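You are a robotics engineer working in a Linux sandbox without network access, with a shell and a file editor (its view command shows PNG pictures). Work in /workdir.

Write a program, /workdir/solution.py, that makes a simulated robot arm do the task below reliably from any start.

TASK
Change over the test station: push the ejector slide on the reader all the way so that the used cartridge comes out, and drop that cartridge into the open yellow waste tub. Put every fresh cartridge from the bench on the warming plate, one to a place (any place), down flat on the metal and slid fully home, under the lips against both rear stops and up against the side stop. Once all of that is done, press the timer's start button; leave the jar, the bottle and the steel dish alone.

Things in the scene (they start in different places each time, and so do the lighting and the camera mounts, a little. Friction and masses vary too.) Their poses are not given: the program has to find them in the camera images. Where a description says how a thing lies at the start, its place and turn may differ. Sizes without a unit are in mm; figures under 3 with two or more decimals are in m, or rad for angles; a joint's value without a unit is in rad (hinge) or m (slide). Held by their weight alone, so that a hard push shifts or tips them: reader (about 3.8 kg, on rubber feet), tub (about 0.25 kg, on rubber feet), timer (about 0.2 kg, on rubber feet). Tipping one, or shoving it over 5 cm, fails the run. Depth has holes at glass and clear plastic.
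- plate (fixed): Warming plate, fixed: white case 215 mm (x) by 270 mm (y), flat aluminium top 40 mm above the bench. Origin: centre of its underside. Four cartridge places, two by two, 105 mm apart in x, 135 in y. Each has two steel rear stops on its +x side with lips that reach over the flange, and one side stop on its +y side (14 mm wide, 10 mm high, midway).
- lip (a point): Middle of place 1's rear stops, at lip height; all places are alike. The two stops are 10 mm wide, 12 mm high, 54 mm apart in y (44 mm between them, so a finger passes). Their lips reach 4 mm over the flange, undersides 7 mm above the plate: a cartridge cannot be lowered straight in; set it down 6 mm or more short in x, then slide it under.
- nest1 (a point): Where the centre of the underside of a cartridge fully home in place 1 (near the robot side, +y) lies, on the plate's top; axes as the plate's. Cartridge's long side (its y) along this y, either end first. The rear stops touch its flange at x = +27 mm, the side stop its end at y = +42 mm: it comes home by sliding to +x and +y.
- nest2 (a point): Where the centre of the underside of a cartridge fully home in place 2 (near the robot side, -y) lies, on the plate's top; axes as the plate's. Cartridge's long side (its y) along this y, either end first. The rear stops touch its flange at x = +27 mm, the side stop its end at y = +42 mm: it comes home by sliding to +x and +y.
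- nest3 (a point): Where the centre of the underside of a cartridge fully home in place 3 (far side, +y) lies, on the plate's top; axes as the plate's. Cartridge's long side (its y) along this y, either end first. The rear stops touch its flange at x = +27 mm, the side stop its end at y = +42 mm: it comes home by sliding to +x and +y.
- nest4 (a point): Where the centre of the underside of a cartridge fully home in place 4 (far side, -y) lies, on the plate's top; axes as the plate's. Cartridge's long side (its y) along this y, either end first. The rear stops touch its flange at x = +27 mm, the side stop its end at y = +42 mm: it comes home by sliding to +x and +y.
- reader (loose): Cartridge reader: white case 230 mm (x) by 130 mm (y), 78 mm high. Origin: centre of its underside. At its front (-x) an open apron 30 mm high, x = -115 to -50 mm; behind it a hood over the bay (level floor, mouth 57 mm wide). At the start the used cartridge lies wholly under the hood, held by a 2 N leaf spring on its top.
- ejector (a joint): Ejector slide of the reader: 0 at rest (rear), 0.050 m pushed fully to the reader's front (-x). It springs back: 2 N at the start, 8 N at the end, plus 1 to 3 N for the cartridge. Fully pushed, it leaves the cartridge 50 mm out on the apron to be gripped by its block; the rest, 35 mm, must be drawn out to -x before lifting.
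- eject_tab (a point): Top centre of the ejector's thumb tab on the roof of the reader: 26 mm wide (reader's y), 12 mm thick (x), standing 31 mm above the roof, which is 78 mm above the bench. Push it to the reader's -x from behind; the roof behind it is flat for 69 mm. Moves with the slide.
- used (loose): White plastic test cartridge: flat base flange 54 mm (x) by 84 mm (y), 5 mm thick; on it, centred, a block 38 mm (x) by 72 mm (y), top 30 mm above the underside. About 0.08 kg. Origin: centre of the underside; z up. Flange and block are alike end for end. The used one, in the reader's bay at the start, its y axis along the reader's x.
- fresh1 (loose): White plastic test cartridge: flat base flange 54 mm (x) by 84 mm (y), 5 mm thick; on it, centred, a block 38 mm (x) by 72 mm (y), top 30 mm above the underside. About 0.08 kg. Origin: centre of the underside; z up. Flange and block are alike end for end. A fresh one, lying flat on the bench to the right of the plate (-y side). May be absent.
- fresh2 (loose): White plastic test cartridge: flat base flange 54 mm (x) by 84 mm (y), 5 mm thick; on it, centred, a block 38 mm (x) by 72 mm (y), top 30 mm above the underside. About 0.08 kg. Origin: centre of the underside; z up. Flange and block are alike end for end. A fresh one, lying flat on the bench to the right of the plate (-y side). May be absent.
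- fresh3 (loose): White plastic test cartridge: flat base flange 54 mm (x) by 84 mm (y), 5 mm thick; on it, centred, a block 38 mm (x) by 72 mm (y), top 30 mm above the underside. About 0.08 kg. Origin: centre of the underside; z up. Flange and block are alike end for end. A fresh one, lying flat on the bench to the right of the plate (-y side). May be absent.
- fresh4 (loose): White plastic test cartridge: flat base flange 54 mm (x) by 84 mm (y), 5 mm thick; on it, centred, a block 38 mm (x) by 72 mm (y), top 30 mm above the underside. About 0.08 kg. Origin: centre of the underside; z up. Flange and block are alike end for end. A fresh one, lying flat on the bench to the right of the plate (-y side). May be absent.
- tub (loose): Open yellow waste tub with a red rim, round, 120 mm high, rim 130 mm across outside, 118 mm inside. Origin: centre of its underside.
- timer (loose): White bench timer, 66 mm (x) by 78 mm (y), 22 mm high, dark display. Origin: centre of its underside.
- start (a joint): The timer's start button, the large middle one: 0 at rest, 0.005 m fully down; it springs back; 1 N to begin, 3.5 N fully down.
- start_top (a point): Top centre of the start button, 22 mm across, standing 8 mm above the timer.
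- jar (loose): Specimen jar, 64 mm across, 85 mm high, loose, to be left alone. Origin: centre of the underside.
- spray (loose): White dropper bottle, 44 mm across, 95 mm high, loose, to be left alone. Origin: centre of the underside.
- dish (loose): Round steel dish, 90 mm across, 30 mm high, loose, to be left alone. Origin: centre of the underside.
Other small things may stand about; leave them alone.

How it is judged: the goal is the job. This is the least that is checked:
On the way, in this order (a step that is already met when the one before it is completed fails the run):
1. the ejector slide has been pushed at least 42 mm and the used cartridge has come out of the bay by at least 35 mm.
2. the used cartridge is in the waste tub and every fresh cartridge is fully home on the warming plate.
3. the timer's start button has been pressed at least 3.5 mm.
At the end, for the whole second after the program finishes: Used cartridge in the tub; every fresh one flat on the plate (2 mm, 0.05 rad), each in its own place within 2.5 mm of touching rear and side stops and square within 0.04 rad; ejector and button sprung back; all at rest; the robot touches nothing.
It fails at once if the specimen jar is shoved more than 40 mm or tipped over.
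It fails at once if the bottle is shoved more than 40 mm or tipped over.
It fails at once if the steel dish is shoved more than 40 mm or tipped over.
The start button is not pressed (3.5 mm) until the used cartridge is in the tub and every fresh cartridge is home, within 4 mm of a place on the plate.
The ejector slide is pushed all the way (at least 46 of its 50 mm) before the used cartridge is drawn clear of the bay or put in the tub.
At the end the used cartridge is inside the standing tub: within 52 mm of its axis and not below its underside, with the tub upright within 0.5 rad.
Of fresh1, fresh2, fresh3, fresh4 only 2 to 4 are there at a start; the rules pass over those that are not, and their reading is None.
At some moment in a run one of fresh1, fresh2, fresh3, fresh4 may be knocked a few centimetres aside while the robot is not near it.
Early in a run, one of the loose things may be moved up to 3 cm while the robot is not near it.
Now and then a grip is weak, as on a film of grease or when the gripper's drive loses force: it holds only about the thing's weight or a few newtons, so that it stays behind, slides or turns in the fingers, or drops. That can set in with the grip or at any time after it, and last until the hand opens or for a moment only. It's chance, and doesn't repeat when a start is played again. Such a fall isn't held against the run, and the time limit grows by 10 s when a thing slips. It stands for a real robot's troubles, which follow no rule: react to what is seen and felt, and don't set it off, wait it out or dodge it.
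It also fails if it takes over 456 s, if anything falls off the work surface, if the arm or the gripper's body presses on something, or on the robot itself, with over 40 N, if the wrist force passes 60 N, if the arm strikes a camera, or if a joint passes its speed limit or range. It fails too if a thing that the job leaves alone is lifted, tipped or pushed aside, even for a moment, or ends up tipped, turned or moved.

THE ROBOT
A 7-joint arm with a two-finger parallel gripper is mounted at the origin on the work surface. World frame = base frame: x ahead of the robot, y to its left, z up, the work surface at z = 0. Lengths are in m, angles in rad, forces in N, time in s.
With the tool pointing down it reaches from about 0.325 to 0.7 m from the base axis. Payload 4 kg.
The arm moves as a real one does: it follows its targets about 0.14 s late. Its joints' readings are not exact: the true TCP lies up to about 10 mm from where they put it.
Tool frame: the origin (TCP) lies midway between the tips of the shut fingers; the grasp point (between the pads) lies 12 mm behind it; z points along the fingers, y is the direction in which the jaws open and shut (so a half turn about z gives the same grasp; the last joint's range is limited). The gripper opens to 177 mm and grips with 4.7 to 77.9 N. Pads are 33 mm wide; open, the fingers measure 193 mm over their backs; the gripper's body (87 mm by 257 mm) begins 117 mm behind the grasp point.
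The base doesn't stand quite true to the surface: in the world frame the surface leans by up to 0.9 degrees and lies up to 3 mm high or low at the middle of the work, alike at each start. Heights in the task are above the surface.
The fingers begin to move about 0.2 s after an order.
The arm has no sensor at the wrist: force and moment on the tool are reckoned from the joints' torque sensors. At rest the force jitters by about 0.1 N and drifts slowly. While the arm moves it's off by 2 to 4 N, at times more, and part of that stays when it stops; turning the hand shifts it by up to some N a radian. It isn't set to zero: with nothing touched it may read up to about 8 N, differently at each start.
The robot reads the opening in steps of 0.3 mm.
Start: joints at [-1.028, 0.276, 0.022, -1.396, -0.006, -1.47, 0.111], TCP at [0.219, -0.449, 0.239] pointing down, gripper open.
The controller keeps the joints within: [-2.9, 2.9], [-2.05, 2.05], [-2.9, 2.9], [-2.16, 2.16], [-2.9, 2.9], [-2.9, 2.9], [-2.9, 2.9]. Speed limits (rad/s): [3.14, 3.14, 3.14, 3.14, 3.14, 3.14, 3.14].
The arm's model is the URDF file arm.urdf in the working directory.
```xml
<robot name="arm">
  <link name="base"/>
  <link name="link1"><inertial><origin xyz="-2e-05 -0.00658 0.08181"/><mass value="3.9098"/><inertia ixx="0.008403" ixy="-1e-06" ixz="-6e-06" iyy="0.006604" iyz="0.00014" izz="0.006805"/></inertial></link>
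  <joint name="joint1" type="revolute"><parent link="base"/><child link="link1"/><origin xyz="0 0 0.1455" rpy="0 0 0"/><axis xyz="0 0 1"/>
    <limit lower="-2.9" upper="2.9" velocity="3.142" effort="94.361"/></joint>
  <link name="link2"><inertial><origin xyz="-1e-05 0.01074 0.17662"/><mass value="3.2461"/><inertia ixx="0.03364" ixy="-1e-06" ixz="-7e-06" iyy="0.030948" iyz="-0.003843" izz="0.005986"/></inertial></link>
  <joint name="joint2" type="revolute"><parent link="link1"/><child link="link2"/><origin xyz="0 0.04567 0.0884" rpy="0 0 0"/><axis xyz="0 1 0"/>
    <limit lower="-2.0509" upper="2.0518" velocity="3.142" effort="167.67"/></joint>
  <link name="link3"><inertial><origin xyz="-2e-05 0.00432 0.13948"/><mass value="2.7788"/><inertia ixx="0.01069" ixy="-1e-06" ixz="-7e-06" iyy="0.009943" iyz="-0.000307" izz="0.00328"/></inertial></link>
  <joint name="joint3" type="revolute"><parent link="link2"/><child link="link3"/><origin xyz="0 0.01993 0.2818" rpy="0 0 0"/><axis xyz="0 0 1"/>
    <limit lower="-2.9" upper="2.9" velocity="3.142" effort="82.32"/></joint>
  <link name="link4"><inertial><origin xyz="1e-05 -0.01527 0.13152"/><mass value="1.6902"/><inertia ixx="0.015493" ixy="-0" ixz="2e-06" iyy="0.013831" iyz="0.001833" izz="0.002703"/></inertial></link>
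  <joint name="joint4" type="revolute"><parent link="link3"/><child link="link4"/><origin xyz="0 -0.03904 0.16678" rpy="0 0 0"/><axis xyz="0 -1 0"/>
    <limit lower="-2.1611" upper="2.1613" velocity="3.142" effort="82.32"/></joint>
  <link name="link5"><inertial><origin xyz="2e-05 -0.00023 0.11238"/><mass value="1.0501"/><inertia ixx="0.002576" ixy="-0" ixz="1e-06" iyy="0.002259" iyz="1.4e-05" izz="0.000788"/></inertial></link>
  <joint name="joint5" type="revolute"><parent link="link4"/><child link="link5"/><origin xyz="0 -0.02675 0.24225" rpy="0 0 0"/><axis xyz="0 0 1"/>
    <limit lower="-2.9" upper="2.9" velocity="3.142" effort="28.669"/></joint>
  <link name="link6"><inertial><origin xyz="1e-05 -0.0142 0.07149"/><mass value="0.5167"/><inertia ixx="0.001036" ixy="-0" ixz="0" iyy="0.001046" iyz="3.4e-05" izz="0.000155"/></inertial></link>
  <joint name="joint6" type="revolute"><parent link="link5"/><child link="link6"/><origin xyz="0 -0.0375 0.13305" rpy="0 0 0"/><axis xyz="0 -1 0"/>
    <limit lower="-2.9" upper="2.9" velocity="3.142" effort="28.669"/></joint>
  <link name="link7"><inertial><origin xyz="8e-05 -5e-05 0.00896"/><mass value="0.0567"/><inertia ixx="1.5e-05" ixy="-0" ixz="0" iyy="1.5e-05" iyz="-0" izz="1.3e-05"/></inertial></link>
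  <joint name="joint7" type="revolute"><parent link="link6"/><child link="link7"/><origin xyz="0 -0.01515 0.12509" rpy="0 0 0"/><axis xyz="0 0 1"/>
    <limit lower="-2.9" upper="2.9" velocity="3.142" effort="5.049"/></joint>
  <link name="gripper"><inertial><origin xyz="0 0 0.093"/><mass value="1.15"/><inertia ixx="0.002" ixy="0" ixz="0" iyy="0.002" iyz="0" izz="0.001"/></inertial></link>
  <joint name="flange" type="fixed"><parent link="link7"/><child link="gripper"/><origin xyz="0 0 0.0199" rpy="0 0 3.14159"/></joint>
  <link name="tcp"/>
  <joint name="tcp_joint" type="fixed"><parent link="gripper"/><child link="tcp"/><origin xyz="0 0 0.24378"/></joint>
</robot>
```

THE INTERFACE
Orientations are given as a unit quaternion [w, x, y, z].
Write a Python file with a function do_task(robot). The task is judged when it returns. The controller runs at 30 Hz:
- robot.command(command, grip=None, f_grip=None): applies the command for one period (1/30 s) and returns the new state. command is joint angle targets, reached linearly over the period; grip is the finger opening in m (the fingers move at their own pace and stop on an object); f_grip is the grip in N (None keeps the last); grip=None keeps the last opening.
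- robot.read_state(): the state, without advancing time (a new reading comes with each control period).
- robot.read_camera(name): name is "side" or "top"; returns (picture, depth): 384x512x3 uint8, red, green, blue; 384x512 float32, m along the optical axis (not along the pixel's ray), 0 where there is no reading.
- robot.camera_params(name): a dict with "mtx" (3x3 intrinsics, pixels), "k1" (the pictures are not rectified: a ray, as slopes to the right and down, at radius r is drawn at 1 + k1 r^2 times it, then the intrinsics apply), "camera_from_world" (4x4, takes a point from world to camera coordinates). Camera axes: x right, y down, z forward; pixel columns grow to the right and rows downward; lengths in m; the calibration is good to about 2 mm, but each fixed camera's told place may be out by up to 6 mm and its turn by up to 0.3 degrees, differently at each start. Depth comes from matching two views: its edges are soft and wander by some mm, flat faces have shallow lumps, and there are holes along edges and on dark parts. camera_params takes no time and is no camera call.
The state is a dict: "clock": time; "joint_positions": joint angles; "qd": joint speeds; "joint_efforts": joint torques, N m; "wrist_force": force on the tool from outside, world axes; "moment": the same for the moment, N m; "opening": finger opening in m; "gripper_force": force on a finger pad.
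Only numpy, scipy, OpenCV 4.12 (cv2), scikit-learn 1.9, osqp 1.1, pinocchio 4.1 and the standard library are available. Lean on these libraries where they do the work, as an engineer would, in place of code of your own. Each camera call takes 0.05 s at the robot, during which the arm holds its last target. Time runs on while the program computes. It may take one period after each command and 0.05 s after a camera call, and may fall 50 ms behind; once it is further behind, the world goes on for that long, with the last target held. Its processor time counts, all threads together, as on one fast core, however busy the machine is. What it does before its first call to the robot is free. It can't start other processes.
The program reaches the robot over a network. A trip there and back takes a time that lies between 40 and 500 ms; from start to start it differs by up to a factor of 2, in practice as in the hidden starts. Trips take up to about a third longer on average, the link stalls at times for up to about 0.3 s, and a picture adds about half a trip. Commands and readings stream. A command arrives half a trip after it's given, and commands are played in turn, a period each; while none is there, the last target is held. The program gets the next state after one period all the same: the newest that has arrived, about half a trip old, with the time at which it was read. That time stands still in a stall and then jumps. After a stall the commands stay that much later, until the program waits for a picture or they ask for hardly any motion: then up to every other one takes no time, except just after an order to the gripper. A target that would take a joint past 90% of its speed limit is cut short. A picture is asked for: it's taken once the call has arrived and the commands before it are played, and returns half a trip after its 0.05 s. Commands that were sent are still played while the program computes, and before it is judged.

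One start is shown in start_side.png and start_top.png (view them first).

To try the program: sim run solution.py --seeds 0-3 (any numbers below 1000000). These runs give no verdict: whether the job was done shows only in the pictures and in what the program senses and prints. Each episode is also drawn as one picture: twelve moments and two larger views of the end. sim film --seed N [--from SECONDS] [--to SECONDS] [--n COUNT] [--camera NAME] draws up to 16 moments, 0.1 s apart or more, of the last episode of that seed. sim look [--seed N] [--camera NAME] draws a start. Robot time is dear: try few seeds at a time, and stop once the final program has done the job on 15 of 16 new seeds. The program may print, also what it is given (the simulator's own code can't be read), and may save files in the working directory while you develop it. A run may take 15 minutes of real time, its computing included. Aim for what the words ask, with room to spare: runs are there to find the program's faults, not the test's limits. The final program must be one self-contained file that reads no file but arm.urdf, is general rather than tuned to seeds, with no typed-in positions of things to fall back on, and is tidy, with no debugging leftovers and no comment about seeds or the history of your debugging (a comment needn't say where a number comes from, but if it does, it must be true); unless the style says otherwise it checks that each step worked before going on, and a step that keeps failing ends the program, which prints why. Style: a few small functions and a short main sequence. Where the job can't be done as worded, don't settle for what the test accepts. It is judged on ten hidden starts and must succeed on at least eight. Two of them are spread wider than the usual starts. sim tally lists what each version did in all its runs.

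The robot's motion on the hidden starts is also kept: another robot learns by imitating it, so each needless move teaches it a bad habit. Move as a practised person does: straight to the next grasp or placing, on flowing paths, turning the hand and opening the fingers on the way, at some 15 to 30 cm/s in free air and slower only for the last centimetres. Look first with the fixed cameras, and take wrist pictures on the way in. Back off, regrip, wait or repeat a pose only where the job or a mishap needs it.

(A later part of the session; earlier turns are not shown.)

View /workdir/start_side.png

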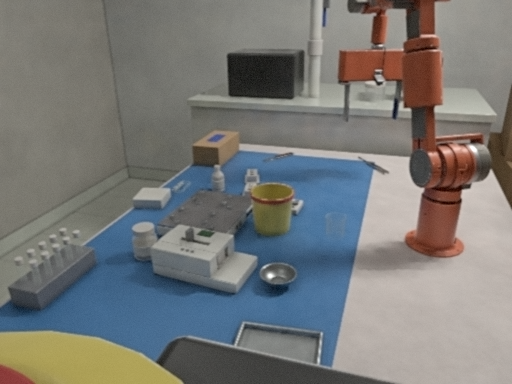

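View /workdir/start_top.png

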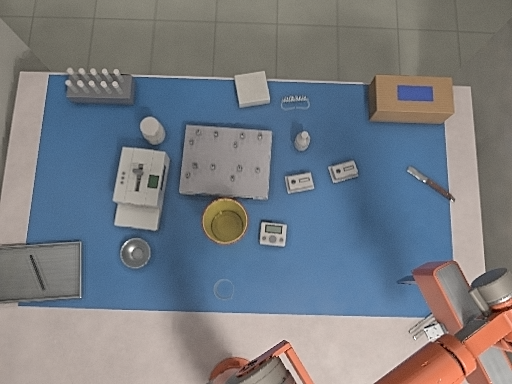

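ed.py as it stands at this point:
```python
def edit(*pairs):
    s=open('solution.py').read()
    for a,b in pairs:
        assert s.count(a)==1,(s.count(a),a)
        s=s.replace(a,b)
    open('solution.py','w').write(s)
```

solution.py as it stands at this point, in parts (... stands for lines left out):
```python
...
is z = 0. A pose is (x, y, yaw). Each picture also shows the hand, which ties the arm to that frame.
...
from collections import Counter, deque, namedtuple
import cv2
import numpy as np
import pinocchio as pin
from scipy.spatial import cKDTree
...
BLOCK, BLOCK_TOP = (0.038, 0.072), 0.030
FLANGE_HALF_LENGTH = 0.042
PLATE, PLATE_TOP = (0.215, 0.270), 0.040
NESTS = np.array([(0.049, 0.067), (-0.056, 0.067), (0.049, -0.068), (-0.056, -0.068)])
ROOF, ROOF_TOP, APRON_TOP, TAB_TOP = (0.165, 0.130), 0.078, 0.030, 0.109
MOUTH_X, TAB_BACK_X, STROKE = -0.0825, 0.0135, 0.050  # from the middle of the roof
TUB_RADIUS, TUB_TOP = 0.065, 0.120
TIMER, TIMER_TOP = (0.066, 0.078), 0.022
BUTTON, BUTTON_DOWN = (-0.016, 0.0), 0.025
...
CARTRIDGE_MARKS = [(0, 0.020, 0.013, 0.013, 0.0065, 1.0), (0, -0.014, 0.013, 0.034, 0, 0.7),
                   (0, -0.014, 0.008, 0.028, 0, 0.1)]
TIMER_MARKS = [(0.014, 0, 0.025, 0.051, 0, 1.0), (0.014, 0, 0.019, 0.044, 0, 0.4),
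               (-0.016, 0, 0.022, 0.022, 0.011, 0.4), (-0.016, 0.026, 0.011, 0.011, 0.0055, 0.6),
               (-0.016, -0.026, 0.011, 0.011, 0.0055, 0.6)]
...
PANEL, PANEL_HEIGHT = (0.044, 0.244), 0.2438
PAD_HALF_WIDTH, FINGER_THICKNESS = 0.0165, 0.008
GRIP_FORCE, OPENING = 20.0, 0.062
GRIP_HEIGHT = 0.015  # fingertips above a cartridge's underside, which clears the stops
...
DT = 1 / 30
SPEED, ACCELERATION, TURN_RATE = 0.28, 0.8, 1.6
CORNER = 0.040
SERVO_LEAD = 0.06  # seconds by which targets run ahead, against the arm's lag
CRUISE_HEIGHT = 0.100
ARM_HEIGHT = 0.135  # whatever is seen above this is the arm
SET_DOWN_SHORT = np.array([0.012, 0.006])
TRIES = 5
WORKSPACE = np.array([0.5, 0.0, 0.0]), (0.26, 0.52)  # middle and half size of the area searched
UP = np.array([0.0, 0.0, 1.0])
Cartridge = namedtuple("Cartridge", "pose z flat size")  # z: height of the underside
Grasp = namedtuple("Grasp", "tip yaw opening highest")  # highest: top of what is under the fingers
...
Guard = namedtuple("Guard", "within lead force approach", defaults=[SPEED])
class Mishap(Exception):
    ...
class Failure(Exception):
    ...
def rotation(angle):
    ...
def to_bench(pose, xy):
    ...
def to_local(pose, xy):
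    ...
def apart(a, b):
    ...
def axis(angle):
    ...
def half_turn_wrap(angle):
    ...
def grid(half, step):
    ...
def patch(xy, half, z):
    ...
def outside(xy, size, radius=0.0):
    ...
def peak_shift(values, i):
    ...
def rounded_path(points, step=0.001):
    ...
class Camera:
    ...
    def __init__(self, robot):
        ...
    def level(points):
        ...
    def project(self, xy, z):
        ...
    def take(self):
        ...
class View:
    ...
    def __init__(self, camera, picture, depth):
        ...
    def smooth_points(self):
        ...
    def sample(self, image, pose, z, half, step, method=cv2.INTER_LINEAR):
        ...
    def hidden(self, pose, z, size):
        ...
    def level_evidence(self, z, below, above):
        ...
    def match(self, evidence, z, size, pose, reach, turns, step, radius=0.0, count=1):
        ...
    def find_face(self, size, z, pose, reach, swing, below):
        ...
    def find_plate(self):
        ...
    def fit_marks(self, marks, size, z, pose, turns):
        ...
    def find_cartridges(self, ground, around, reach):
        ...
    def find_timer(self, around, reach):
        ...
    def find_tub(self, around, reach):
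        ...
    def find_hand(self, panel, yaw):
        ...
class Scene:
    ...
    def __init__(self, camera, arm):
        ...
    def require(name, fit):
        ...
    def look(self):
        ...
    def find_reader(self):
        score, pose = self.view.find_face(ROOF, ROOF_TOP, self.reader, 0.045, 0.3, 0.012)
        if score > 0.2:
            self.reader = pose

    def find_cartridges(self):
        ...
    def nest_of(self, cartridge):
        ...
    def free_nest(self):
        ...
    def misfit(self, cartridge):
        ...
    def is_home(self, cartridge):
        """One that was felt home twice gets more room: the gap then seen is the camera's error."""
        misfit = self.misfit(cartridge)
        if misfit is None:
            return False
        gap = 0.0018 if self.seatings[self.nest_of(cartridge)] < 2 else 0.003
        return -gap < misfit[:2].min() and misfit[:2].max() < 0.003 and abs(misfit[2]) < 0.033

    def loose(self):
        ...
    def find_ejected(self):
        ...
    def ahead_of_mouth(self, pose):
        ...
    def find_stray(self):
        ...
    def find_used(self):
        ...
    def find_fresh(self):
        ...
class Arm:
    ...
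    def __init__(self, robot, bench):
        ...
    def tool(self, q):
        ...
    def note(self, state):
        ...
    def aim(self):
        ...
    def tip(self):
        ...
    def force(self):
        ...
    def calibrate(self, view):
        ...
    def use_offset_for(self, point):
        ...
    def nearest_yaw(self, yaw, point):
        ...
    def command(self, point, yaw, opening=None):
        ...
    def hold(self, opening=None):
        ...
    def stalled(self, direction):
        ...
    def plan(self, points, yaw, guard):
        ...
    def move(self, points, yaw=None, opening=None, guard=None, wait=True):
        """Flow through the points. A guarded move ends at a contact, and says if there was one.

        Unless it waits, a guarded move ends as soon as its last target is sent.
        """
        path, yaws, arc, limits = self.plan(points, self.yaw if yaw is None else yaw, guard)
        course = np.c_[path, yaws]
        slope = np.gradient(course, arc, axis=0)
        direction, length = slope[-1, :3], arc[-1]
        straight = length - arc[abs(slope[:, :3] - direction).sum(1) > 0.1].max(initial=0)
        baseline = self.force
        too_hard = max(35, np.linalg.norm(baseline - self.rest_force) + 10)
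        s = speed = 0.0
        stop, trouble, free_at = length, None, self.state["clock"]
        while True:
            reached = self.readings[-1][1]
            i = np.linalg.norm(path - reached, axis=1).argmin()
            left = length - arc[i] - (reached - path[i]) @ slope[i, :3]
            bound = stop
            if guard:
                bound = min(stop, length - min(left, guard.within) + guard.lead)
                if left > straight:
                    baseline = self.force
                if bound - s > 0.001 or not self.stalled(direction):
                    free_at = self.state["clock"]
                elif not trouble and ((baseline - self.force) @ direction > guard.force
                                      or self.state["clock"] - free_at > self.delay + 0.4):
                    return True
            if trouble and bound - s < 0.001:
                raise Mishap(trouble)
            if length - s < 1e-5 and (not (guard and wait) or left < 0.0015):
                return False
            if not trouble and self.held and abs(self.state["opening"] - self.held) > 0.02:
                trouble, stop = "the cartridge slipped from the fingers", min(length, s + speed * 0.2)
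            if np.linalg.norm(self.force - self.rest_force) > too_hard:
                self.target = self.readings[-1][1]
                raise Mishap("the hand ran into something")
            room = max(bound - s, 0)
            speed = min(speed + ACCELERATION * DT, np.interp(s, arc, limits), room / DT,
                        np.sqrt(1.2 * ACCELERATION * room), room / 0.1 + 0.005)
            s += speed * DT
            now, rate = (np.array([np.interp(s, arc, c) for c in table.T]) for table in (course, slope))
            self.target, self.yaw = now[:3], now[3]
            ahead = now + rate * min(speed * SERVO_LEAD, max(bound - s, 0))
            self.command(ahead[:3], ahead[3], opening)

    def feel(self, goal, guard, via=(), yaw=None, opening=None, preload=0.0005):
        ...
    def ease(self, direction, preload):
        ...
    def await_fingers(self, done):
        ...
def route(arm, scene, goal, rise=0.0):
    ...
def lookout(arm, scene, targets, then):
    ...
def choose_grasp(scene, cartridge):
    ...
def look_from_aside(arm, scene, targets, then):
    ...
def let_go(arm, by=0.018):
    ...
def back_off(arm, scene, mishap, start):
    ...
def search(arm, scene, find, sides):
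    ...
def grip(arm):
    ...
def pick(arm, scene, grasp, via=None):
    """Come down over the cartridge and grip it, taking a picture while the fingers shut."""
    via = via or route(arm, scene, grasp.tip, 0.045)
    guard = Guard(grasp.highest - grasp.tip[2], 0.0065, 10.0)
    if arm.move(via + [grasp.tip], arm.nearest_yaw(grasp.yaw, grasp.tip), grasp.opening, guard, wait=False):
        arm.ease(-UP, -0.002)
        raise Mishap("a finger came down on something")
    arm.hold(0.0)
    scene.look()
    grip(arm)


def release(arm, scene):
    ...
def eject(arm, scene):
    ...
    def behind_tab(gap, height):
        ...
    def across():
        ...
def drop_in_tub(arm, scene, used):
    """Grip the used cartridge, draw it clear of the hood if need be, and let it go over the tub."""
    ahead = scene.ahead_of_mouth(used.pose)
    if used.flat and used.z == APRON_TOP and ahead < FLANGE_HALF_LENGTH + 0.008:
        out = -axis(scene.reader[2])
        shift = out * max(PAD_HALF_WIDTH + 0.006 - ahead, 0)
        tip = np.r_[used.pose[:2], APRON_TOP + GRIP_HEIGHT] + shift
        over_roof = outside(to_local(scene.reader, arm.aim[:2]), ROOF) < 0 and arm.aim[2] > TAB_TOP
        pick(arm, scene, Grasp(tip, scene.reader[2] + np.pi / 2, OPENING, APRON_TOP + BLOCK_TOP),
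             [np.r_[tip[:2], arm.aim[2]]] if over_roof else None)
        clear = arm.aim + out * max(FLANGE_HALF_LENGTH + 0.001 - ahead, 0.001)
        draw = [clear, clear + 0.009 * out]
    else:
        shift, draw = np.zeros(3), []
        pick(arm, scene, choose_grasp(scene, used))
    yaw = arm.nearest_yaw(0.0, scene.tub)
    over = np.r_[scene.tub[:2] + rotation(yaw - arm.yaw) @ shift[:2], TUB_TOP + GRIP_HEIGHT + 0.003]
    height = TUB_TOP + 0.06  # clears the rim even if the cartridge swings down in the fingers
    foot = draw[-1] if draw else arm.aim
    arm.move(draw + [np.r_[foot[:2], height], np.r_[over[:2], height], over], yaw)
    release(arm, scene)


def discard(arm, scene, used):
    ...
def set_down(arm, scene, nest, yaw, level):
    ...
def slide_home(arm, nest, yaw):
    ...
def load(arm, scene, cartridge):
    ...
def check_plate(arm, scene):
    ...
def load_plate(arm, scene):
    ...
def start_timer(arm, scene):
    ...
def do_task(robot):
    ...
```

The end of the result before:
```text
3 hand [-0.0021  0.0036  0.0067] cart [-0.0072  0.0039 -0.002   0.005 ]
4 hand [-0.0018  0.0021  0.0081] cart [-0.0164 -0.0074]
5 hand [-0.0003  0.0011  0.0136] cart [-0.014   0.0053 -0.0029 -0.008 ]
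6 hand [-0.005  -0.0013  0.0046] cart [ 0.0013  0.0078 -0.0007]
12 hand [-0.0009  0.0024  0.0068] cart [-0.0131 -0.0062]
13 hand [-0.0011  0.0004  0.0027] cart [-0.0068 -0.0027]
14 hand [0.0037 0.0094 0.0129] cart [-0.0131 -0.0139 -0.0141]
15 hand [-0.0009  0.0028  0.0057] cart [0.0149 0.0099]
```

```bash
cd /workdir; python - <<'E'
from ed import edit
edit(
("Guard(grasp.highest - grasp.tip[2], 0.0065, 10.0)","Guard(grasp.highest + 0.001 - grasp.tip[2], 0.0055, 10.0)"),
("                self.target = self.readings[-1][1]\n","                self.target = reached + 0.002 * UP\n"),
('''        score, pose = self.view.find_face(ROOF, ROOF_TOP, self.reader, 0.045, 0.3, 0.012)
        if score > 0.2:
''','''        """With the hand over the reader its fit is rough, so only a clear move of it is taken up."""
        score, pose = self.view.find_face(ROOF, ROOF_TOP, self.reader, 0.045, 0.3, 0.012)
        if score > 0.2 and (apart(pose, self.reader) > 0.0045 or abs(pose[2] - self.reader[2]) > 0.07):
'''),
("out * max(PAD_HALF_WIDTH + 0.006 - ahead, 0)","out * np.clip(PAD_HALF_WIDTH + 0.011 - ahead, 0, 0.016)  # keeps the fingers off the hood"),
('''        gap = 0.0018 if self.seatings[self.nest_of(cartridge)] < 2 else 0.003
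        return -gap < misfit[:2].min() and misfit[:2].max() < 0.003 and abs(misfit[2]) < 0.033
''','''        gap, turn = (0.0018, 0.032) if self.seatings[self.nest_of(cartridge)] < 2 else (0.003, 0.045)
        return -gap < misfit[:2].min() and misfit[:2].max() < 0.003 and abs(misfit[2]) < turn
'''))
E
sed -n '345,900p' solution.py; awk 'length>112{print FILENAME": "FNR": "length}' solution.py
```

```text
            scores = high[-2 * slack - 1:] + low[:2 * slack + 1]
            i = 6 + scores[6:-6].argmax()
            if scores[i] < 0.15:
                return None
            shift.append((i + peak_shift(scores, i) - slack) * step)
        return np.r_[to_bench(pose, shift), z] - panel


class Scene:
    """What is known of the things on the bench, kept up to date picture by picture."""

    def __init__(self, camera, arm):
        self.camera, self.arm = camera, arm
        self.view = view = camera.first
        self.covered = view.arm > 0
        self.surface = np.where(self.covered[..., None], 0, view.smooth_points())
        self.ground = None  # heights without the cartridges that have since moved
        self.plate = self.require("plate", view.find_plate())
        self.reader = self.require("reader", view.find_face(ROOF, ROOF_TOP, *WORKSPACE, 0.7, 0.012))
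        self.tub = self.require("tub", view.find_tub(*WORKSPACE))
        self.timer = self.require("timer", view.find_timer(*WORKSPACE))
        self.nests = [np.r_[xy, self.plate[2]] for xy in to_bench(self.plate, NESTS)]
        self.taken, self.seatings, self.discarded = set(), Counter(), False
        self.find_cartridges()
        self.fresh, self.count = self.cartridges, len(self.cartridges)
        if not self.count:
            raise Failure("no fresh cartridge is in sight")

    @staticmethod
    def require(name, fit):
        if fit[0] < 0.35:
            raise Failure(f"the {name} is not in sight")
        return fit[1]

    def look(self):
        """Take a picture and update the arm's offset and all that the picture shows."""
        self.view = view = self.camera.take()
        self.arm.calibrate(view)
        fingers = np.linalg.norm(view.points[..., :2] - self.arm.tip[:2], axis=-1) < 0.05
        self.covered = (view.arm > 0) | fingers & (view.height > self.arm.tip[2] - 0.03)
        self.surface[~self.covered] = view.smooth_points()[~self.covered]
        if self.ground is not None:
            self.ground = np.minimum(self.ground, self.surface[..., 2])
        score, pose = view.find_tub(self.tub, 0.045)
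        if score > 0.5:
            self.tub = pose
        if not view.hidden(self.timer, TIMER_TOP, TIMER):
            score, pose = view.find_timer(self.timer, 0.045)
            if score > 0.75:
                self.timer = pose
        floor = view.sample(view.height, self.tub, 0.02, 0.026, 0.003)
        if not view.hidden(self.tub, 0.02, (0.06, 0.06)):
            self.discarded = bool(np.mean((floor > 0.018) & (floor < 0.1)) > 0.15)
        self.find_cartridges()

    def find_reader(self):
        """With the hand over the reader its fit is rough, so only a clear move of it is taken up."""
        score, pose = self.view.find_face(ROOF, ROOF_TOP, self.reader, 0.045, 0.3, 0.012)
        if score > 0.2 and (apart(pose, self.reader) > 0.0045 or abs(pose[2] - self.reader[2]) > 0.07):
            self.reader = pose

    def find_cartridges(self):
        """List the upright cartridges in sight outside the tub, and note which nests are taken."""
        view = self.view
        found = view.find_cartridges(0, *WORKSPACE) + view.find_cartridges(PLATE_TOP, self.plate, 0.14)
        self.cartridges = [c for c in found if apart(c.pose, self.tub) > TUB_RADIUS]
        for i, nest in enumerate(self.nests):
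            if any(self.nest_of(cartridge) == i for cartridge in self.cartridges):
                self.taken.add(i)
            elif np.mean(view.sample(view.height, nest, PLATE_TOP, 0.04, 0.004) < PLATE_TOP + 0.018) > 0.9:
                self.taken.discard(i)

    def nest_of(self, cartridge):
        """The nest in or by which a cartridge lies on the plate, or None."""
        distances = [apart(cartridge.pose, nest) for nest in self.nests]
        on_plate = abs(cartridge.z - PLATE_TOP) < 0.015
        return int(np.argmin(distances)) if on_plate and min(distances) < 0.05 else None

    def free_nest(self):
        """The next nest to fill: the farthest of those needed, so that nothing is carried over another."""
        free = [i for i in range(len(NESTS)) if i not in self.taken]
        if not free:
            raise Failure("no place on the plate is free")
        return free[-max(self.count - len(self.taken), 1):][0]

    def misfit(self, cartridge):
        """Shift and turn of a cartridge from its nest's home; None unless it lies flat in one."""
        i = self.nest_of(cartridge)
        if i is None or not cartridge.flat:
            return None
        nest = self.nests[i]
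        return np.r_[to_local(nest, cartridge.pose[:2]), half_turn_wrap(cartridge.pose[2] - nest[2])]

    def is_home(self, cartridge):
        """One that was felt home twice gets more room: the gap then seen is the camera's error."""
        misfit = self.misfit(cartridge)
        if misfit is None:
            return False
        gap, turn = (0.0018, 0.032) if self.seatings[self.nest_of(cartridge)] < 2 else (0.003, 0.045)
        return -gap < misfit[:2].min() and misfit[:2].max() < 0.003 and abs(misfit[2]) < turn

    def loose(self):
        """The cartridges in sight that are not home, those on or near the plate first."""
        loose = [cartridge for cartridge in self.cartridges if not self.is_home(cartridge)]
        return sorted(loose, key=lambda cartridge: apart(cartridge.pose, self.plate))

    def find_ejected(self):
        """The used cartridge on the reader's apron, or None."""
        z = APRON_TOP + BLOCK_TOP
        evidence = self.view.level_evidence(z, 0.013, 0.008)
        evidence[outside(to_local(self.reader, self.view.points[..., :2]), ROOF) < 0.004] = 0
        around = np.r_[to_bench(self.reader, (MOUTH_X - 0.03, 0)), self.reader[2] + np.pi / 2]
        score, pose = self.view.match(evidence, z - 0.006, BLOCK, around, 0.04, [0], 0.002)[0]
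        if self.ahead_of_mouth(pose) > FLANGE_HALF_LENGTH:  # clear of the bay, so free to have turned
            turns = np.linspace(-0.7, 0.7, 15)
            score, pose = self.view.match(evidence, z - 0.006, BLOCK, pose, 0.02, turns, 0.002)[0]
        return Cartridge(pose, APRON_TOP, True, BLOCK) if score > 0.3 else None

    def ahead_of_mouth(self, pose):
        return MOUTH_X - to_local(self.reader, pose[:2])[0]

    def find_stray(self):
        """A fallen cartridge in any attitude: the largest new white heap of its size in plain sight."""
        view, xy = self.view, self.surface[..., :2]
        new = (self.surface[..., 2] > self.ground + 0.014) & (view.red > 0.7 * view.blue)
        new &= outside(xy - WORKSPACE[0][:2], 2 * np.array(WORKSPACE[1])) < 0.08
        new &= np.linalg.norm(xy - self.tub[:2], axis=-1) > TUB_RADIUS + 0.005
        for pose in [c.pose for c in self.cartridges] + [self.nests[i] for i in self.taken]:
            new &= outside(to_local(pose, xy), BLOCK) > 0.008
        new = cv2.morphologyEx(new.astype(np.uint8), cv2.MORPH_OPEN, np.ones((5, 5)))
        _, labels, stats, _ = cv2.connectedComponentsWithStats(new)
        for label in 1 + np.argsort(-stats[1:, cv2.CC_STAT_AREA]):
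            heap = self.surface[labels == label]
            centre, size, degrees = cv2.minAreaRect(heap[:, :2] * 1000)
            around = cv2.dilate((labels == label).astype(np.uint8), np.ones((5, 5))) > 0
            if 18 < min(size) < 75 and 45 < max(size) < 110 and not self.covered[around].any():
                yaw = np.radians(degrees) + (np.pi / 2 if size[0] > size[1] else 0)
                z = max(np.percentile(heap[:, 2], 70) - BLOCK_TOP, -0.005)
                return Cartridge(np.r_[np.divide(centre, 1000), yaw], z, False, np.sort(size) / 1000)
        return None

    def find_used(self):
        """The used cartridge after a slip: on the apron, upright elsewhere, or tumbled."""
        self.find_reader()
        fallen = [c for c in self.cartridges if all(apart(c.pose, f.pose) > 0.08 for f in self.fresh)]
        return self.find_ejected() or next(iter(fallen), None) or self.find_stray()

    def find_fresh(self):
        return next(iter(self.loose()), None) or self.find_stray()


# ---------------------------------------------------------------- arm

class Arm:
    """Cartesian moves with the tool pointing down; yaw is the direction in which the jaws open."""

    def __init__(self, robot, bench):
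        self.robot, self.bench = robot, pin.SE3(bench)
        self.model = pin.buildModelFromUrdf("arm.urdf")
        self.data, self.frame = self.model.createData(), self.model.getFrameId("tcp")
        self.offset, self.sightings = np.zeros(3), []
        self.readings = deque(maxlen=6)
        self.note(robot.read_state())
        self.delay = 0.35  # from sending a target to reading its effect; judged from the pictures' delay
        self.q = self.state["joint_positions"].copy()
        tool = self.tool(self.q)
        self.target, self.yaw = tool.translation, np.arctan2(tool.rotation[1, 1], tool.rotation[0, 1])
        self.rest_force = self.force
        self.held = None  # width of what the fingers hold

    def tool(self, q):
        pin.framesForwardKinematics(self.model, self.data, q)
        return self.bench.actInv(self.data.oMf[self.frame])

    def note(self, state):
        self.state = state
        if not self.readings or state["clock"] > self.readings[-1][0]:
            self.readings.append((state["clock"], self.tool(state["joint_positions"]).translation,
                                  state["wrist_force"], state["opening"]))

    @property
    def aim(self):
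        """Where the fingertips are told to be."""
        return self.target + self.offset

    @property
    def tip(self):
        """Where the fingertips were at the last reading."""
        return self.readings[-1][1] + self.offset

    @property
    def force(self):
        return np.mean([reading[2] for reading in list(self.readings)[-3:]], axis=0)

    def calibrate(self, view):
        """Compare the hand in a picture just taken with the arm's own reading."""
        asked = self.state["clock"]
        self.note(self.robot.read_state())
        self.delay += 0.5 * (np.clip(0.65 * (self.state["clock"] - asked), 0.2, 0.6) - self.delay)
        tool = self.tool(self.state["joint_positions"])
        tip = tool.translation
        offset = view.find_hand(tool.act(-PANEL_HEIGHT * UP), np.arctan2(*tool.rotation[1::-1, 1]))
        if offset is not None:
            self.sightings.append((tip[:2], offset))
        self.use_offset_for(tip)

    def use_offset_for(self, point):
        if self.sightings:
            places, offsets = map(np.array, zip(*self.sightings))
            weights = (((places - point[:2]) ** 2).sum(1) + 0.07 ** 2) ** -2
            weights /= 1 + (np.linalg.norm(offsets - np.median(offsets, axis=0), axis=1) / 0.008) ** 4
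            self.offset = np.average(offsets, axis=0, weights=weights)

    def nearest_yaw(self, yaw, point):
        """Of the yaws that give the same grasp, the nearest that the last joint can reach."""
        options = self.yaw + half_turn_wrap(yaw - self.yaw) + np.array([0, -np.pi, np.pi])
        swing = np.arctan2(point[1], point[0]) - np.arctan2(self.target[1], self.target[0])
        reachable = options[abs(self.q[6] + swing - (options - self.yaw)) < 2.6]
        return reachable[abs(reachable - self.yaw).argmin()]

    def command(self, point, yaw, opening=None):
        goal = pin.SE3(np.column_stack([axis(yaw + np.pi / 2), axis(yaw), -UP]), point)
        joints = [0, 1, 3, 4, 5, 6]  # the third joint stays put, which keeps the elbow upright
        self.q = self.q.copy()
        for _ in range(2):
            error = pin.log6(self.tool(self.q).actInv(goal)).vector
            jacobian = pin.computeFrameJacobian(self.model, self.data, self.q, self.frame, pin.LOCAL)[:, joints]
            self.q[joints] += np.linalg.solve(jacobian.T @ jacobian + 1e-5 * np.eye(6), jacobian.T @ error)
        self.q = self.q.clip(self.model.lowerPositionLimit + 0.02, self.model.upperPositionLimit - 0.02)
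        self.note(self.robot.command(self.q, opening, GRIP_FORCE))

    def hold(self, opening=None):
        self.command(self.target, self.yaw, opening)

    def stalled(self, direction):
        (t0, p0, *_), (t1, p1, *_) = self.readings[-4], self.readings[-1]
        return (p1 - p0) @ direction < 0.0015 * (t1 - t0)

    def plan(self, points, yaw, guard):
        """A path from the present target: points, yaws, arc lengths and speed limits."""
        path, arc = rounded_path([self.target] + [point - self.offset for point in points])
        level = np.r_[0, np.cumsum(np.linalg.norm(np.diff(path[:, :2], axis=0), axis=1) + 1e-7)]
        u = level / level[-1]
        yaws = self.yaw + (yaw - self.yaw) * u * u * (3 - 2 * u)
        curvature = np.linalg.norm(np.gradient(np.gradient(path, arc, axis=0), arc, axis=0), axis=1)
        limits = np.minimum(np.sqrt(ACCELERATION / (curvature + 1e-6)),
                            TURN_RATE / (abs(np.gradient(yaws, arc)) + 1e-6)).clip(0.01, SPEED)
        if guard:
            limits[arc > arc[-1] - 0.055] = limits[arc > arc[-1] - 0.055].clip(0, guard.approach)
            limits[arc > arc[-1] - guard.within] = guard.lead / self.delay
        braking = 2 * 0.6 * ACCELERATION * arc
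        limits = np.sqrt(np.minimum.accumulate((limits ** 2 + braking)[::-1])[::-1] - braking)
        return path, yaws, arc, limits

    def move(self, points, yaw=None, opening=None, guard=None, wait=True):
        """Flow through the points. A guarded move ends at a contact, and says if there was one.

        Unless it waits, a guarded move ends as soon as its last target is sent.
        """
        path, yaws, arc, limits = self.plan(points, self.yaw if yaw is None else yaw, guard)
        course = np.c_[path, yaws]
        slope = np.gradient(course, arc, axis=0)
        direction, length = slope[-1, :3], arc[-1]
        straight = length - arc[abs(slope[:, :3] - direction).sum(1) > 0.1].max(initial=0)
        baseline = self.force
        too_hard = max(35, np.linalg.norm(baseline - self.rest_force) + 10)
        s = speed = 0.0
        stop, trouble, free_at = length, None, self.state["clock"]
        while True:
            reached = self.readings[-1][1]
            i = np.linalg.norm(path - reached, axis=1).argmin()
            left = length - arc[i] - (reached - path[i]) @ slope[i, :3]
            bound = stop
            if guard:
                bound = min(stop, length - min(left, guard.within) + guard.lead)
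                if left > straight:
                    baseline = self.force
                if bound - s > 0.001 or not self.stalled(direction):
                    free_at = self.state["clock"]
                elif not trouble and ((baseline - self.force) @ direction > guard.force
                                      or self.state["clock"] - free_at > self.delay + 0.4):
                    return True
            if trouble and bound - s < 0.001:
                raise Mishap(trouble)
            if length - s < 1e-5 and (not (guard and wait) or left < 0.0015):
                return False
            if not trouble and self.held and abs(self.state["opening"] - self.held) > 0.02:
                trouble, stop = "the cartridge slipped from the fingers", min(length, s + speed * 0.2)
            if np.linalg.norm(self.force - self.rest_force) > too_hard:
                self.target = reached + 0.002 * UP
                raise Mishap("the hand ran into something")
            room = max(bound - s, 0)
            speed = min(speed + ACCELERATION * DT, np.interp(s, arc, limits), room / DT,
                        np.sqrt(1.2 * ACCELERATION * room), room / 0.1 + 0.005)
            s += speed * DT
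            now, rate = (np.array([np.interp(s, arc, c) for c in table.T]) for table in (course, slope))
            self.target, self.yaw = now[:3], now[3]
            ahead = now + rate * min(speed * SERVO_LEAD, max(bound - s, 0))
            self.command(ahead[:3], ahead[3], opening)

    def feel(self, goal, guard, via=(), yaw=None, opening=None, preload=0.0005):
        """Move towards a goal where contact is expected, and on by `guard.within` if there is none."""
        before = via[-1] if len(via) else self.aim
        direction = (goal - before) / np.linalg.norm(goal - before)
        touched = self.move([*via, goal + guard.within * direction], yaw, opening, guard)
        if touched:
            self.ease(direction, preload)
        return touched

    def ease(self, direction, preload):
        """Bring the target back to `preload` ahead of the hand."""
        self.target = self.target - direction * ((self.aim - self.tip) @ direction - preload)

    def await_fingers(self, done):
        for _ in range(45):
            if done([reading[3] for reading in self.readings]):
                return True
            self.hold()
        return False


# ---------------------------------------------------------------- planning

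def route(arm, scene, goal, rise=0.0):
    """Corner points of a way up, across and down to the goal: round tall things, or over them."""
    arm.use_offset_for(goal)
    start = arm.aim
    radius, hang = (0.068, GRIP_HEIGHT) if arm.held else (0.058, 0.0)
    height = max(CRUISE_HEIGHT, goal[2] + rise)
    points = scene.surface[scene.surface[..., 2] > height - 0.025]
    span = goal[:2] - start[:2]
    distance = np.linalg.norm(span)
    detour = []
    if len(points) and distance > 0.002:
        tree = cKDTree(points[:, :2])
        side = np.array([-span[1], span[0]]) / distance
        ends = tree.query([start[:2], goal[:2]])[0] - 0.003
        options = [[]] + [[start[:2] + share * span + sign * swerve * side]
                          for swerve in (0.025, 0.05, 0.08, 0.11) for share in (0.5, 0.25, 0.75)
                          for sign in (1, -1)]
        for detour in options if ends.min() > 0.025 else []:
            path, arc = rounded_path([start[:2], *detour, goal[:2]], 0.008)
            needed = np.minimum(ends[0] + 0.4 * arc, ends[1] + 0.4 * (arc[-1] - arc)).clip(0, radius)
            reach = np.linalg.norm(path, axis=1)
            if np.all(tree.query(path)[0] > needed) and 0.33 < reach.min() and reach.max() < 0.74:
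                break
        else:
            detour = []
            path, _ = rounded_path([start[:2], goal[:2]], 0.008)
            under = cKDTree(path).query(points[:, :2])[0] < radius
            height = max(height, points[under, 2].max(initial=0) + hang + 0.03)
    corners = [np.r_[start[:2], max(height, start[2])]] + [np.r_[xy, height] for xy in detour]
    return corners + [np.r_[goal[:2], height]]


def lookout(arm, scene, targets, then):
    """The place on the shortest way to `then` from which the arm hides none of the targets."""
    camera = scene.camera.position
    sights = np.array(targets) - camera
    sights /= np.linalg.norm(sights, axis=1, keepdims=True)
    places = (grid((0.4, 0.8), 0.025) + then[:2]).reshape(-1, 2)
    reach = np.linalg.norm(places, axis=1)
    places = places[(reach > 0.34) & (reach < 0.62) & (places[:, 0] > 0.22)]
    tall = scene.surface[scene.surface[..., 2] > CRUISE_HEIGHT - 0.025]
    places = places[cKDTree(tall[:, :2]).query(places)[0] > 0.06]
    tips = np.c_[places, np.full(len(places), CRUISE_HEIGHT)]
    out = np.c_[places, np.zeros(len(places))] / np.linalg.norm(places, axis=1, keepdims=True)
    left = np.cross(UP, out)
    # The arm as spheres: the hand's body, the wrist, the forearm.
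    spheres = [(tips + z * UP + t * axis(arm.yaw), 0.04)
               for z in (0.14, 0.23) for t in np.linspace(-0.1, 0.1, 5)]
    spheres += [(tips + 0.39 * UP + t * left, 0.055) for t in (0.0, 0.04, 0.08)]
    spheres += [(tips + (0.39 + 0.45 * t) * UP + 0.05 * left - t * out, 0.055) for t in (0.07, 0.14, 0.21, 0.28)]
    hidden = np.zeros((len(tips), len(sights)), bool)
    for centres, radius in spheres:
        relative = centres - camera
        hidden |= (relative ** 2).sum(1)[:, None] - (relative @ sights.T) ** 2 < radius ** 2
    cost = np.linalg.norm(places - arm.aim[:2], axis=1) + 1.5 * np.linalg.norm(places - then[:2], axis=1)
    return tips[(cost + hidden.sum(1)).argmin()]


def choose_grasp(scene, cartridge):
    """Across the block if the fingers have room there, otherwise end to end."""
    tip = np.r_[cartridge.pose[:2], cartridge.z + GRIP_HEIGHT]
    points = scene.surface[scene.surface[..., 2] > tip[2] + 0.003]
    local = to_local(cartridge.pose, points[:, :2])
    others = outside(local, cartridge.size) > 0.009
    options = []
    for side in (0, 1):
        along, across = abs(local[others, side]), abs(local[others, 1 - side])
        width = cartridge.size[side]
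        for gap in (0.012, 0.008, 0.005):
            back = width / 2 + gap + FINGER_THICKNESS
            under = points[others, 2][(along < back + 0.004) & (across < PAD_HALF_WIDTH + 0.004)]
            grasp = Grasp(tip, cartridge.pose[2] + side * np.pi / 2, width + 2 * gap,
                          under.max(initial=cartridge.z + BLOCK_TOP))
            options.append((max(len(under), 2), grasp))
    return min(options, key=lambda option: option[0])[1]


# ---------------------------------------------------------------- steps

def look_from_aside(arm, scene, targets, then):
    place = lookout(arm, scene, targets, then)
    if apart(place, arm.aim) > 0.002 or arm.aim[2] < place[2] - 0.002:
        arm.move(route(arm, scene, place) + [place])
    scene.look()


def let_go(arm, by=0.018):
    width, arm.held = arm.state["opening"], None
    arm.hold(width + by)
    return lambda openings: openings[-1] > width + by / 2


def back_off(arm, scene, mishap, start):
    """After a mishap: let go, and look over the way that the hand has come."""
    print(mishap)
    arm.await_fingers(let_go(arm))
    way = np.linspace(start[:2], arm.aim[:2], 5)
    look_from_aside(arm, scene, np.vstack([patch(xy, 0.05, 0.04)[::4] for xy in way]), arm.aim)


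def search(arm, scene, find, sides):
    """What `find` makes out in the last picture, or else in one of each half of the bench."""
    for side in sides:
        found = find()
        if found:
            return found
        look_from_aside(arm, scene, patch((0.48, 0.24 * side), 0.26, 0.03), arm.aim)
    return find()


def grip(arm):
    """Wait for the shutting fingers to come to rest on something."""
    at_rest = arm.await_fingers(lambda openings: np.ptp(openings[-3:]) < 0.0005 and arm.state["gripper_force"] > 0.2)
    if not at_rest or arm.state["opening"] < 0.015:
        raise Mishap("the fingers missed the cartridge")
    arm.held = arm.state["opening"]


def pick(arm, scene, grasp, via=None):
    """Come down over the cartridge and grip it, taking a picture while the fingers shut."""
    via = via or route(arm, scene, grasp.tip, 0.045)
    guard = Guard(grasp.highest + 0.001 - grasp.tip[2], 0.0055, 10.0)
    if arm.move(via + [grasp.tip], arm.nearest_yaw(grasp.yaw, grasp.tip), grasp.opening, guard, wait=False):
        arm.ease(-UP, -0.002)
        raise Mishap("a finger came down on something")
    arm.hold(0.0)
    scene.look()
    grip(arm)


def release(arm, scene):
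    """Open the fingers, taking a picture meanwhile."""
    opened = let_go(arm)
    scene.look()
    if not arm.await_fingers(opened):
        raise Failure("the fingers do not open")
    scene.cartridges = [c for c in scene.cartridges if apart(c.pose, arm.aim) > 0.035]


def eject(arm, scene):
    """Push the tab to its end stop with shut fingers, lift them off, and see the cartridge out."""
    def behind_tab(gap, height):
        return np.r_[to_bench(scene.reader, (TAB_BACK_X + PAD_HALF_WIDTH + gap, 0)), ROOF_TOP + height]

    def across():
        return arm.nearest_yaw(scene.reader[2] + np.pi / 2, scene.reader)

    for _ in range(TRIES):
        above = behind_tab(0.014, 0.055)
        arm.move(route(arm, scene, above, 0.02) + [above], across(), 0.0)
        scene.look()
        scene.find_reader()
        # The push slopes down, so that the fingers' friction presses the reader onto its feet.
        via = [behind_tab(0.014, 0.055), behind_tab(0.014, 0.021), behind_tab(0.002, 0.020)]
        arm.feel(behind_tab(-STROKE, 0.012), Guard(0.009, 0.011, 6.0, 0.06), via, across(), preload=0.004)
        arm.move([behind_tab(0.012 - STROKE, 0.016), behind_tab(0.014 - STROKE, 0.037)])
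        arm.hold(OPENING)
        scene.look()
        scene.find_reader()
        used = scene.find_ejected()
        if used and scene.ahead_of_mouth(used.pose) + FLANGE_HALF_LENGTH > STROKE - 0.003:
            return used
        print("the ejector did not go all the way")
    raise Failure("the used cartridge does not come out")


def drop_in_tub(arm, scene, used):
    """Grip the used cartridge, draw it clear of the hood if need be, and let it go over the tub."""
    ahead = scene.ahead_of_mouth(used.pose)
    if used.flat and used.z == APRON_TOP and ahead < FLANGE_HALF_LENGTH + 0.008:
        out = -axis(scene.reader[2])
        shift = out * np.clip(PAD_HALF_WIDTH + 0.011 - ahead, 0, 0.016)  # keeps the fingers off the hood
        tip = np.r_[used.pose[:2], APRON_TOP + GRIP_HEIGHT] + shift
        over_roof = outside(to_local(scene.reader, arm.aim[:2]), ROOF) < 0 and arm.aim[2] > TAB_TOP
        pick(arm, scene, Grasp(tip, scene.reader[2] + np.pi / 2, OPENING, APRON_TOP + BLOCK_TOP),
             [np.r_[tip[:2], arm.aim[2]]] if over_roof else None)
        clear = arm.aim + out * max(FLANGE_HALF_LENGTH + 0.001 - ahead, 0.001)
        draw = [clear, clear + 0.009 * out]
    else:
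        shift, draw = np.zeros(3), []
        pick(arm, scene, choose_grasp(scene, used))
    yaw = arm.nearest_yaw(0.0, scene.tub)
    over = np.r_[scene.tub[:2] + rotation(yaw - arm.yaw) @ shift[:2], TUB_TOP + GRIP_HEIGHT + 0.003]
    height = TUB_TOP + 0.06  # clears the rim even if the cartridge swings down in the fingers
    foot = draw[-1] if draw else arm.aim
    arm.move(draw + [np.r_[foot[:2], height], np.r_[over[:2], height], over], yaw)
    release(arm, scene)


def discard(arm, scene, used):
    scene.ground = scene.surface[..., 2].copy()
    for _ in range(TRIES):
        try:
            drop_in_tub(arm, scene, used)
            return
        except Mishap as mishap:
            back_off(arm, scene, mishap, used.pose)
        used = search(arm, scene, lambda: scene.discarded or scene.find_used(), (1, -1))
        if scene.discarded:
            return
        if used is None:
            raise Failure("the used cartridge is lost")
    raise Failure("the used cartridge does not get into the tub")


def set_down(arm, scene, nest, yaw, level):
    """Carry the cartridge to just short of the nest and lower it until it bears on the plate."""
    goal = np.r_[to_bench(nest, -SET_DOWN_SHORT), PLATE_TOP + GRIP_HEIGHT]
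    hang = 0.0 if level else 0.02
    high = goal + hang * UP
    guard = Guard(0.008 + hang, 0.0025, 4.0)
    if not arm.feel(high, guard, route(arm, scene, high, 0.045), yaw, preload=-0.0002):
        raise Mishap("the cartridge did not touch down")
    if arm.tip[2] > goal[2] + 0.004:
        print("the cartridge sits crooked in the fingers")
        arm.await_fingers(let_go(arm, 0.010))
        arm.move([goal], guard=Guard(arm.aim[2] - goal[2], 0.005, 6.0), wait=False)
        arm.hold(0.0)
        grip(arm)


def slide_home(arm, nest, yaw):
    """Slide the held cartridge to the side stop, then along it under the lips to the rear stops.

    The arm is soft sideways, so the push left on the side stop keeps the cartridge against it.
    """
    rear, side = axis(nest[2]), axis(nest[2] + np.pi / 2)
    felt = True
    for direction, guard, preload in ((side, Guard(0.022, 0.011, 2.5, 0.05), 0.008),
                                      (rear, Guard(0.012, 0.0055, 3.0, 0.04), 0.001)):
        gap = max((nest[:2] - arm.aim[:2]) @ direction[:2], 0.001)
        felt &= arm.feel(arm.aim + gap * direction, guard, yaw=yaw, preload=preload)
    arm.ease(side, 0.002)
solution.py: 717: 113
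solution.py: 780: 117
```

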